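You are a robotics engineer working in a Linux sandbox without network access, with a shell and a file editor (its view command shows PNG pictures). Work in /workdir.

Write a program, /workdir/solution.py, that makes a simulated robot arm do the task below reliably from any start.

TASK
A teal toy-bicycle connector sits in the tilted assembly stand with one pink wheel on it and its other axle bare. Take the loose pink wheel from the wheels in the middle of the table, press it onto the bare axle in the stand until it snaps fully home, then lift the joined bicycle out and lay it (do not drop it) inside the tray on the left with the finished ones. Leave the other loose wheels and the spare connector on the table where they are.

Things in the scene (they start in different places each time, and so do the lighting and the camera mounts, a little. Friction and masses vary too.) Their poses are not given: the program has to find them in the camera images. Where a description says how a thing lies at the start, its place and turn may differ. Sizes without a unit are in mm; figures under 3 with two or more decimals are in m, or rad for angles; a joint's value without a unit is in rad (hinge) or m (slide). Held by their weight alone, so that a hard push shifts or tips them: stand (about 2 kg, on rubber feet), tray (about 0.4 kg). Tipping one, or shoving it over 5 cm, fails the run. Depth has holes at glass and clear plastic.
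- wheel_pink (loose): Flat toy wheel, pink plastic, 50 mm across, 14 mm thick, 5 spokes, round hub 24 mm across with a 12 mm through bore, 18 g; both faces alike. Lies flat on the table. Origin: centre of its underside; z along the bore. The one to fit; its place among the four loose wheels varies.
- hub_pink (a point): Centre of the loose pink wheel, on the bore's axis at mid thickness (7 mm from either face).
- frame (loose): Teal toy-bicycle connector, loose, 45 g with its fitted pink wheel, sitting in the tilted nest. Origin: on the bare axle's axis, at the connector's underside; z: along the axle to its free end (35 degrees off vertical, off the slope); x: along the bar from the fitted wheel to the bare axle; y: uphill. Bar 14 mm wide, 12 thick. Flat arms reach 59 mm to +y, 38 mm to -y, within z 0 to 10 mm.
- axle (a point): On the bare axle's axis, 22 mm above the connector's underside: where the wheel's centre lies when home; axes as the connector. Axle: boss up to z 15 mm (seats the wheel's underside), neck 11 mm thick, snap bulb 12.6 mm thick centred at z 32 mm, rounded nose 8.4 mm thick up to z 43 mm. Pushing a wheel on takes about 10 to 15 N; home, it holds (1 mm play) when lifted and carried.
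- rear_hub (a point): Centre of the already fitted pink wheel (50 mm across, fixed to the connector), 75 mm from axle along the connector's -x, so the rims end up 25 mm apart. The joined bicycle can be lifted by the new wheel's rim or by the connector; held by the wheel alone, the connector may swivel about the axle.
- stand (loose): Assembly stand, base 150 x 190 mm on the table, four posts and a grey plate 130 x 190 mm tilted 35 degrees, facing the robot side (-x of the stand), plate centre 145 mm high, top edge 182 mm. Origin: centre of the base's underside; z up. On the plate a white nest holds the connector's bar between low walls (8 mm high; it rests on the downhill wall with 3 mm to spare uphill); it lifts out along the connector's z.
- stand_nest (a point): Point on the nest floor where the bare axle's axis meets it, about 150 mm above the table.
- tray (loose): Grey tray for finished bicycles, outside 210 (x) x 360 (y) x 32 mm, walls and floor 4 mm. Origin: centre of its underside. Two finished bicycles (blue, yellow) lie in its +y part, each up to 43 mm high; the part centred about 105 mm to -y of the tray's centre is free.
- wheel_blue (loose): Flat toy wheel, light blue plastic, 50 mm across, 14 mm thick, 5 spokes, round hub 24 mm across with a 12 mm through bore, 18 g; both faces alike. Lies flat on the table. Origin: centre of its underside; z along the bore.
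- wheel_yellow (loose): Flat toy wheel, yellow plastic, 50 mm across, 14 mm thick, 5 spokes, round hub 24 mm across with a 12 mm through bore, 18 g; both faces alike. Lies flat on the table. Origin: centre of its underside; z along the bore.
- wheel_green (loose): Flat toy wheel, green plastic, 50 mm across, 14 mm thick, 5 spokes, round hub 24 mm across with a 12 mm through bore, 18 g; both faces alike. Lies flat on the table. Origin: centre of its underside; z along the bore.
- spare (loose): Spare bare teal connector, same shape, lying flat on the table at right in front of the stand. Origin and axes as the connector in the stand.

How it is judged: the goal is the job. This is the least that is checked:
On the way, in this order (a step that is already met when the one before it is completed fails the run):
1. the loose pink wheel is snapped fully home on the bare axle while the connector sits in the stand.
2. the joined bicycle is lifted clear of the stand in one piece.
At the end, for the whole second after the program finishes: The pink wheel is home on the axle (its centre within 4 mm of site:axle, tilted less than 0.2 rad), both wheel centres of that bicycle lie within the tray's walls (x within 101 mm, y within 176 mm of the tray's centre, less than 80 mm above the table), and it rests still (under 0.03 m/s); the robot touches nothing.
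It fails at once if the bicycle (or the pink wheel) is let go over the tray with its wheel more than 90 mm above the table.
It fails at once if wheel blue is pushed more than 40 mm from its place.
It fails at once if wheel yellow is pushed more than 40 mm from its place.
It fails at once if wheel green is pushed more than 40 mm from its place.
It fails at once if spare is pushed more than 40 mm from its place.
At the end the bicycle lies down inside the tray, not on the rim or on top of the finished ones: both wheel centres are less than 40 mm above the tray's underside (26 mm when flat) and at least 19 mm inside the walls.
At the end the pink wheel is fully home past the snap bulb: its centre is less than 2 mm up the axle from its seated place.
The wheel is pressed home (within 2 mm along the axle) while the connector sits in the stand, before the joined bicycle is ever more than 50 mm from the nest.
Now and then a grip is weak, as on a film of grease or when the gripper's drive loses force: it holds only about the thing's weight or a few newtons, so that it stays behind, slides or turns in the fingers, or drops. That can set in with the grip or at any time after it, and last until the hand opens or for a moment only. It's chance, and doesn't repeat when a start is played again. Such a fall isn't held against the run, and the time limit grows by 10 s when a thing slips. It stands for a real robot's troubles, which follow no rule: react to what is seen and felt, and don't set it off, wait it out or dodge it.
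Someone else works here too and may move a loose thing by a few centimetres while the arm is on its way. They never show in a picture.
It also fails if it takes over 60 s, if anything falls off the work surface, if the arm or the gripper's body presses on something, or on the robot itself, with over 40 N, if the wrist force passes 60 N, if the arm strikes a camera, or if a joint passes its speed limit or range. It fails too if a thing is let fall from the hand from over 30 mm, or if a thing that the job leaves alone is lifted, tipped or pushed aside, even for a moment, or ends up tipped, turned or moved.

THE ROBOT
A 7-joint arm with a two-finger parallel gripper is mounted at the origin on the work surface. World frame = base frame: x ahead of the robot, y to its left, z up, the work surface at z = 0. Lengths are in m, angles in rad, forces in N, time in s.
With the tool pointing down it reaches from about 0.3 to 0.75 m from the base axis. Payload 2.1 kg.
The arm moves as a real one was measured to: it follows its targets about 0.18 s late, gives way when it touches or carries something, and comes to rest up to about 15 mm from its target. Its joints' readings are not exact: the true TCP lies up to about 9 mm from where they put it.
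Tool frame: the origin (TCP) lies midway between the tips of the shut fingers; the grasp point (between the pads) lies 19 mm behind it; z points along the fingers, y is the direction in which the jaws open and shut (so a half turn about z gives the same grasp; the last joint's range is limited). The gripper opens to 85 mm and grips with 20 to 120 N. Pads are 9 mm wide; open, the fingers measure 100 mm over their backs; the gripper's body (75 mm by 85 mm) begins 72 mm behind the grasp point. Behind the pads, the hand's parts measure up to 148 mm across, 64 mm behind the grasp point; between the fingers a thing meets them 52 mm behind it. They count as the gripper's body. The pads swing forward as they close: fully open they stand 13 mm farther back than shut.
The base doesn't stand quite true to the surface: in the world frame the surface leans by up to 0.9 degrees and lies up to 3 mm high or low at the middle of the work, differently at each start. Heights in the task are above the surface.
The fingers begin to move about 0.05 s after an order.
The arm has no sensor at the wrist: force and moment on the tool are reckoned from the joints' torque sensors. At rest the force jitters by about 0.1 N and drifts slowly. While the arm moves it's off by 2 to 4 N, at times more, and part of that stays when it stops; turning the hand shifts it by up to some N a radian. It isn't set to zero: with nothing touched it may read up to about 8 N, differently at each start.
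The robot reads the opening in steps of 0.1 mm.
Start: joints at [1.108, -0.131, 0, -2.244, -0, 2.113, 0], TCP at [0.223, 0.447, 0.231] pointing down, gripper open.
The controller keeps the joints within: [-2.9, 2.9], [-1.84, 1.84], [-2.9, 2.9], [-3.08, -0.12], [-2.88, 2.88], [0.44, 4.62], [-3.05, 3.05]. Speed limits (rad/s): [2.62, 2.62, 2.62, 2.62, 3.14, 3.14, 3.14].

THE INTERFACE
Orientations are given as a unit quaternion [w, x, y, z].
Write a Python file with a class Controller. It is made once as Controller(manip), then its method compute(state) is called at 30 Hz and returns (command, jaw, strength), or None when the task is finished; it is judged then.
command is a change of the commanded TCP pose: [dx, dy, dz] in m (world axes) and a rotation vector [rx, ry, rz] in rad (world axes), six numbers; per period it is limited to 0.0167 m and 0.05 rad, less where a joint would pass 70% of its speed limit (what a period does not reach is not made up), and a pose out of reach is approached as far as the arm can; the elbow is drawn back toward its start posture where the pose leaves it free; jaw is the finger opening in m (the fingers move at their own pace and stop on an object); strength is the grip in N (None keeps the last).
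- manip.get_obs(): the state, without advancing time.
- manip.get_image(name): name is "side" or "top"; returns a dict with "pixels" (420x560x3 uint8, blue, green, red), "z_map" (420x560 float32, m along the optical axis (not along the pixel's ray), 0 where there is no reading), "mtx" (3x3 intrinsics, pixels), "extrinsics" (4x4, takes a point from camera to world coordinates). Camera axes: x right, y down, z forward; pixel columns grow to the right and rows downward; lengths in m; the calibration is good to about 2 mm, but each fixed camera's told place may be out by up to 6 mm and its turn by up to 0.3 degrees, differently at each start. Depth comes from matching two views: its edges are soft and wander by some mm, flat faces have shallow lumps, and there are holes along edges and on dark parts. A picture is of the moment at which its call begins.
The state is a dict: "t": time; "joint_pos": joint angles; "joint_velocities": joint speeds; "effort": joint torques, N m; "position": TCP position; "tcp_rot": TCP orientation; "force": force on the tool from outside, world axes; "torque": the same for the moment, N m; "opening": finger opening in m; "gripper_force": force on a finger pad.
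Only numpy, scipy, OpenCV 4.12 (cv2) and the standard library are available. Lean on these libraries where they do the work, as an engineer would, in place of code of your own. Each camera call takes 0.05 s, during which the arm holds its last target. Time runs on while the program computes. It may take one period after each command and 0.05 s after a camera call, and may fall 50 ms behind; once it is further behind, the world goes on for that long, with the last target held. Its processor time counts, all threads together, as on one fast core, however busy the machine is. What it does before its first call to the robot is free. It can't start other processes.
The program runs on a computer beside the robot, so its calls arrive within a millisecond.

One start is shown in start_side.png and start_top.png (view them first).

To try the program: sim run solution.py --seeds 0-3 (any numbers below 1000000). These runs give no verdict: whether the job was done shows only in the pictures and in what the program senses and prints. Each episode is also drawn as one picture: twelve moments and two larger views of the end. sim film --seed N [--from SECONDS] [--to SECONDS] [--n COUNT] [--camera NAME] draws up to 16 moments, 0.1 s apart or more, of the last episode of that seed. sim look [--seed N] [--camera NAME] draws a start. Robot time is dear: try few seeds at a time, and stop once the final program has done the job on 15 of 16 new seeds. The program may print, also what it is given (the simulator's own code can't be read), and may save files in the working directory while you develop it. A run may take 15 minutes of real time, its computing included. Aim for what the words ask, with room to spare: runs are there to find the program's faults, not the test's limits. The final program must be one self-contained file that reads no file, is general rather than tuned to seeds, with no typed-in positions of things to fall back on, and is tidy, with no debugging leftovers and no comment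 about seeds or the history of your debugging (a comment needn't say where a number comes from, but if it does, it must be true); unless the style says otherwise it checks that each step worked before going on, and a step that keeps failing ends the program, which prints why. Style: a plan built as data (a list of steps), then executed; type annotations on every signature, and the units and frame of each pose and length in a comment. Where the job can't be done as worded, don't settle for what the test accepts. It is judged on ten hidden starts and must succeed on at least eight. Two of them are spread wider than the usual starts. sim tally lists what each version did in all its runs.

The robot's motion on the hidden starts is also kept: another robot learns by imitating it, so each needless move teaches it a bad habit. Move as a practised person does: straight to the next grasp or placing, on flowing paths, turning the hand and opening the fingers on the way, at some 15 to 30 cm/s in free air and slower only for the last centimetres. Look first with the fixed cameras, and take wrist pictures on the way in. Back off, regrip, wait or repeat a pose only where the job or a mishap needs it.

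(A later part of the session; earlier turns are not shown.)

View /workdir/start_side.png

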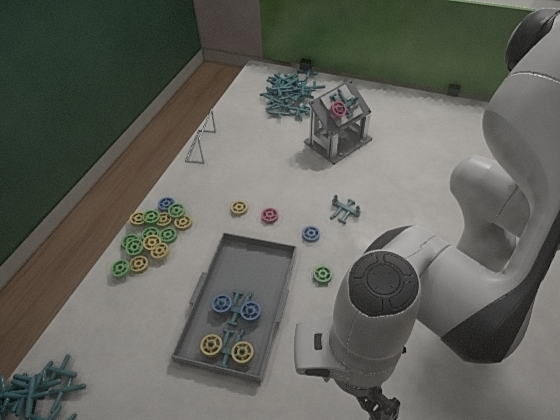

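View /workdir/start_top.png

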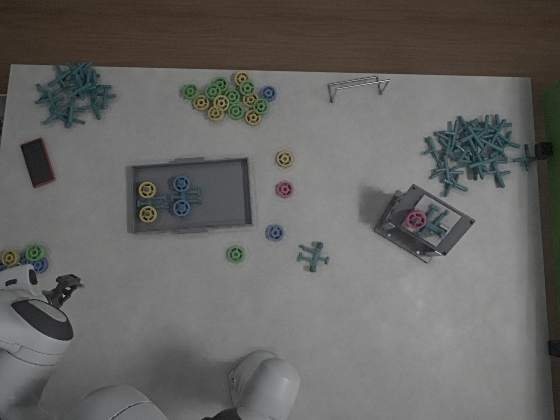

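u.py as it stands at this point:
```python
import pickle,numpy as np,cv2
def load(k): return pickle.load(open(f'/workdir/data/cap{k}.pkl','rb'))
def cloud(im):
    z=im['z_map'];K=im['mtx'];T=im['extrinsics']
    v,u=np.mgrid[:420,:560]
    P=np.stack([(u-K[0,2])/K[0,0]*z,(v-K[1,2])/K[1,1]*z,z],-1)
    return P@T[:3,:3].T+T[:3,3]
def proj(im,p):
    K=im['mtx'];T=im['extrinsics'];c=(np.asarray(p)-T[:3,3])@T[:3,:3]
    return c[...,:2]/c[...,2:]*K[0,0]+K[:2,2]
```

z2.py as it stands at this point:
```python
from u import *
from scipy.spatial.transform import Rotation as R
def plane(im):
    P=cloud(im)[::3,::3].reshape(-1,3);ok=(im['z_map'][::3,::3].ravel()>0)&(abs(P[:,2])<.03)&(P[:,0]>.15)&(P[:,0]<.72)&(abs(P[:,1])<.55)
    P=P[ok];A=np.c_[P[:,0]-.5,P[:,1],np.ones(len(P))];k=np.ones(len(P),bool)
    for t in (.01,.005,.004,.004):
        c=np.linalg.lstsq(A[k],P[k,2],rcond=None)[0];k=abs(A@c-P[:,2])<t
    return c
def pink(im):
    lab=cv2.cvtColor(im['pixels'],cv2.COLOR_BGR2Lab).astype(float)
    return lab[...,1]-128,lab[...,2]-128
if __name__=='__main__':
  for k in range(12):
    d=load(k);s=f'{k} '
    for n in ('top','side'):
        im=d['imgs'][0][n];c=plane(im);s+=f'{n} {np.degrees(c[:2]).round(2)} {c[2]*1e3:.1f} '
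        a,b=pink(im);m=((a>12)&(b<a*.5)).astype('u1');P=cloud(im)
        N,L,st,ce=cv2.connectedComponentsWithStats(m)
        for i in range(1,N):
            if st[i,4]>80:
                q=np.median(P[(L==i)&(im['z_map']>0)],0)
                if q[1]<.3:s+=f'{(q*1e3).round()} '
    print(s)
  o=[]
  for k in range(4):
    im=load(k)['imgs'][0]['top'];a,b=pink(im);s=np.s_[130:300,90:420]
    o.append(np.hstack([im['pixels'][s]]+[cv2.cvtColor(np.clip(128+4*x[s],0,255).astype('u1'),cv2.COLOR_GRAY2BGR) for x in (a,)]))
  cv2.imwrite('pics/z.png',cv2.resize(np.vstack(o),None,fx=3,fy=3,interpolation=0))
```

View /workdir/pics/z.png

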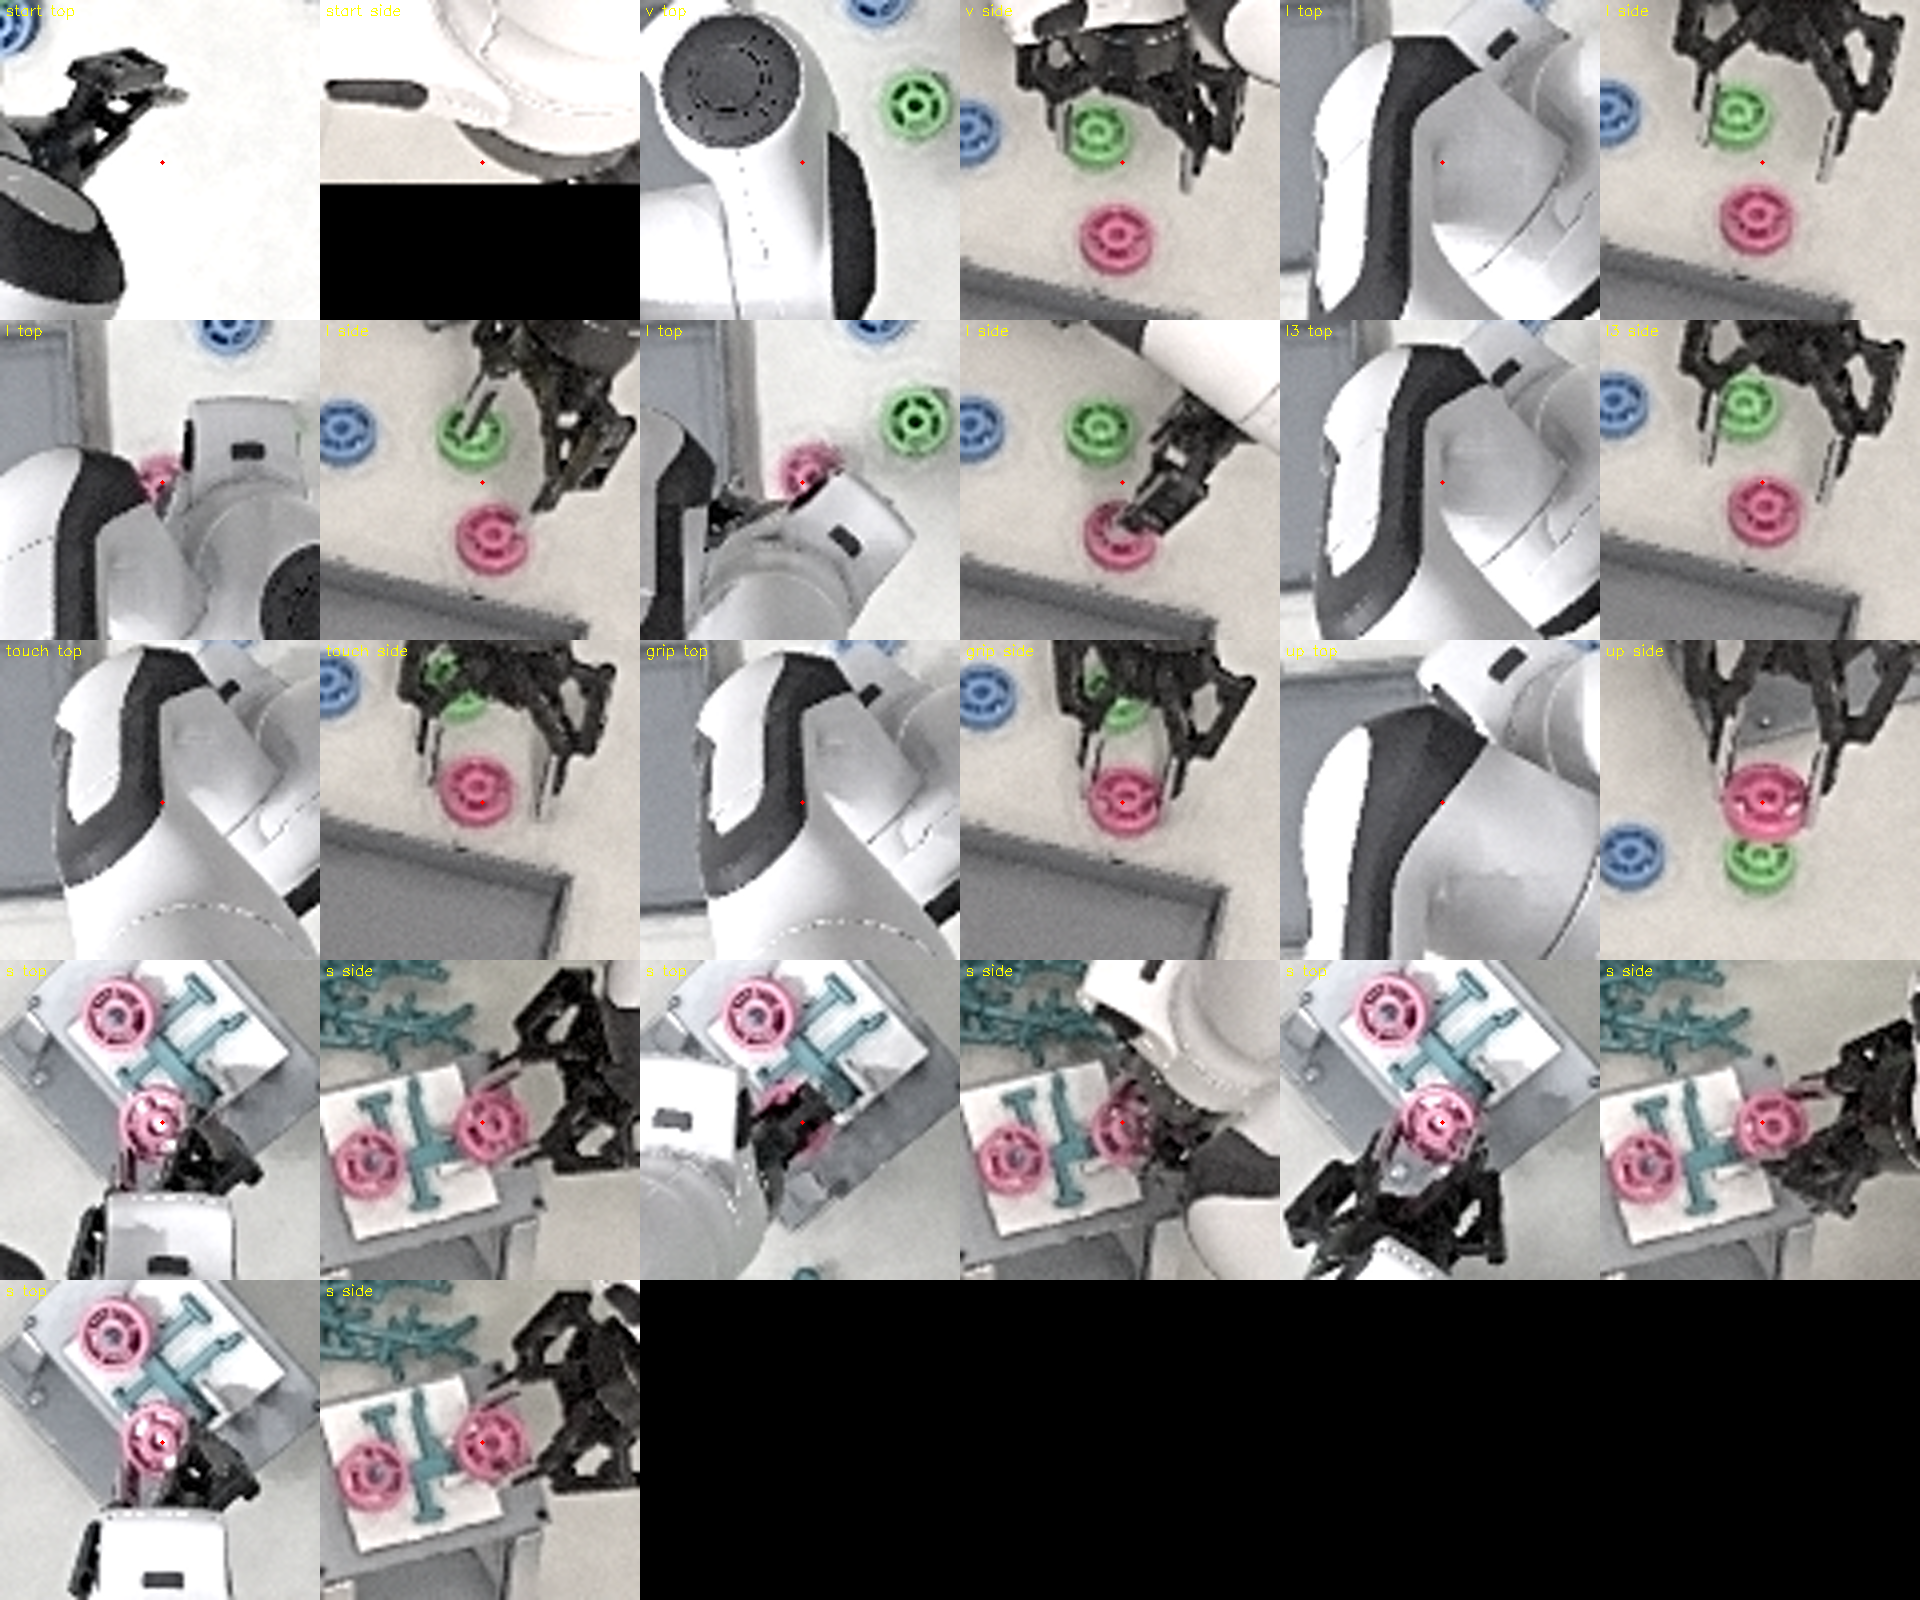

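```bash
cd /workdir; cat > z3.py <<'E'
from u import *
from z2 import plane,pink
acc=[];ref=None
def rect(im,c,ang,pl,z=.009,N=280):
    g=(np.mgrid[:N,:N]-N/2)*.0005;x,y=g[1],-g[0]
    X=c[0]+x*np.cos(ang)-y*np.sin(ang);Y=c[1]+x*np.sin(ang)+y*np.cos(ang);Z=pl[0]*(X-.5)+pl[1]*Y+pl[2]+z
    uv=proj(im,np.stack([X,Y,Z],-1)).astype('f4');return cv2.remap(im['pixels'],uv[...,0],uv[...,1],cv2.INTER_CUBIC)
from scipy.optimize import minimize
f=lambda a:(lambda g:(g-g.mean())/g.std())(a[...,2].astype(float))
for k in range(12):
    im=load(k)['imgs'][0]['top'];a,b=pink(im);P=cloud(im);pl=plane(im)
    m=(a<-4)&(b<3)&(P[...,0]<.42)&(P[...,0]>.2)&(P[...,1]<-.05)&(abs(P[...,2])<.04)&(im['z_map']>0);c=np.median(P[m],0)
    if ref is None: x=[c[0],c[1],0];ref=f(rect(im,c,0,pl))
    cost=lambda x:((f(rect(im,c[:2]+x[:2]*.01,x[2]*.2,pl))-ref)**2).mean()
    a0=min(np.arange(-4,4,.4),key=lambda a:cost(np.array([0,0,a])))
    r=minimize(cost,[0,0,a0],method='Nelder-Mead',options=dict(initial_simplex=np.array([0,0,a0])+np.vstack([np.zeros(3),np.eye(3)*.3]),xatol=.005));x=r.x
    acc.append(rect(im,c[:2]+x[:2]*.01,x[2]*.2,pl));print(k,c.round(3),x.round(2),r.fun)
A=cv2.resize(cv2.convertScaleAbs(np.mean(acc,0),alpha=1.6),None,fx=4,fy=4,interpolation=cv2.INTER_CUBIC)
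for i in range(0,1120,80):
    cv2.line(A,(i,0),(i,1120),(0,0,200),1);cv2.line(A,(0,i),(1120,i),(0,0,200),1)
cv2.imwrite('pics/z.png',A)
E
python3 z3.py
cat > kin.py <<'E'
import numpy as np
from scipy.spatial.transform import Rotation as R
DH=[(0,.333,0),(0,0,-1),(0,.316,1),(.0825,0,1),(-.0825,.384,-1),(0,0,1),(.088,0,1)]
def frames(q):
    T=np.eye(4);o=[]
    for (a,d,al),t in zip(DH,q):
        ca,sa=1-abs(al),al;c,s=np.cos(t),np.sin(t)
        T=T@np.array([[c,-s,0,a],[s*ca,c*ca,-sa,-sa*d],[s*sa,c*sa,ca,ca*d],[0,0,0,1]]);o.append(T)
    return np.array(o)
def jac(q,p):
    F=frames(q);z=F[:,:3,2];return np.vstack([np.cross(z,p-F[:,:3,3]).T,z.T])
E
python3 -c "
from kin import *;import pickle
np.set_printoptions(precision=4,suppress=True,linewidth=200)
log,_=pickle.load(open('ex1.pkl','rb'))
for l in log[::80]:
    F=frames(l['joint_pos'])[-1];print(F[:3,:3].T@(l['position']-F[:3,3]),(R.from_matrix(F[:3,:3]).inv()*R.from_quat(l['tcp_rot'],scalar_first=True)).as_rotvec(),l['joint_pos'])
"
```

View /workdir/pics/z.png

```text
0 [ 0.318 -0.254  0.013] [ 0.  0. -0.] 0.0
1 [ 0.335 -0.187 -0.002] [-0.45 -0.18  1.26] 0.12774330460163744
2 [ 0.333 -0.254 -0.001] [-0.28  0.13  0.9 ] 0.10340600310788077
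3 [ 0.301 -0.214  0.005] [-0.47  0.06  0.55] 0.21656736442167046
4 [ 0.304 -0.19   0.012] [0.11 0.11 0.12] 0.17637966885870987
5 [ 0.326 -0.237  0.001] [-0.19 -0.34  2.81] 0.11530757079021114
6 [ 0.333 -0.157  0.008] [-0.32  0.49  0.2 ] 0.3794977577921292
7 [ 0.325 -0.172  0.006] [ 0.1   0.26 -1.04] 0.16782880804574427
8 [ 0.328 -0.23  -0.001] [0.01 0.02 0.31] 0.26251354629251006
9 [ 0.368 -0.222  0.01 ] [-0.44 -0.24  1.69] 0.10887020211711683
10 [ 0.339 -0.191  0.011] [0.11 0.21 0.4 ] 0.16332702653453823
11 [ 0.288 -0.146  0.004] [-0.15  0.14  1.07] 0.19239321085098507
[ 0.     -0.      0.2984] [0. 0. 0.] [ 1.108  -0.132   0.     -2.2429 -0.      2.1124  0.    ]
[ 0.     -0.      0.2984] [ 0.  0. -0.] [ 0.5511 -0.135  -0.4835 -2.6401 -0.1201  2.5148 -1.3792]
[ 0.     -0.      0.2984] [0. 0. 0.] [ 0.185  -0.0032 -0.3001 -2.5874  0.6751  2.4256 -2.1982]
[-0.     -0.      0.2984] [ 0. -0.  0.] [ 0.3174 -0.0624  0.0467 -2.7557  1.7813  3.2571 -1.5154]
[ 0.     -0.      0.2984] [0. 0. 0.] [ 0.091   0.0811 -0.1879 -2.58    0.7713  2.4782 -2.2932]
[0.     0.     0.2984] [0. 0. 0.] [-0.0896  0.204   0.0026 -2.5542  0.808   2.5423 -2.3754]
[0.     0.     0.2984] [-0.  0.  0.] [-0.1579 -0.2344  0.0646 -2.5161  0.5637  2.1667 -2.0334]
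[ 0.     -0.      0.2984] [0. 0. 0.] [ 0.1638 -0.4196 -0.5633 -2.834   0.8847  3.2142 -2.1547]
[ 0.     -0.      0.2984] [0. 0. 0.] [-1.1375 -0.4664  0.806  -2.8006  0.1407  3.0065 -1.0736]
[ 0.     -0.      0.2984] [0. 0. 0.] [-0.4796 -0.1682 -0.2131 -2.9693 -0.4805  3.6726 -0.599 ]
[0.     0.     0.2984] [-0.  0.  0.] [-0.5769 -0.1072 -0.3137 -2.6243 -1.602   3.5357  0.0145]
[0.     0.     0.2984] [-0.  0.  0.] [-0.7272 -0.097  -0.1503 -2.616  -1.5955  3.5457  0.0282]
```

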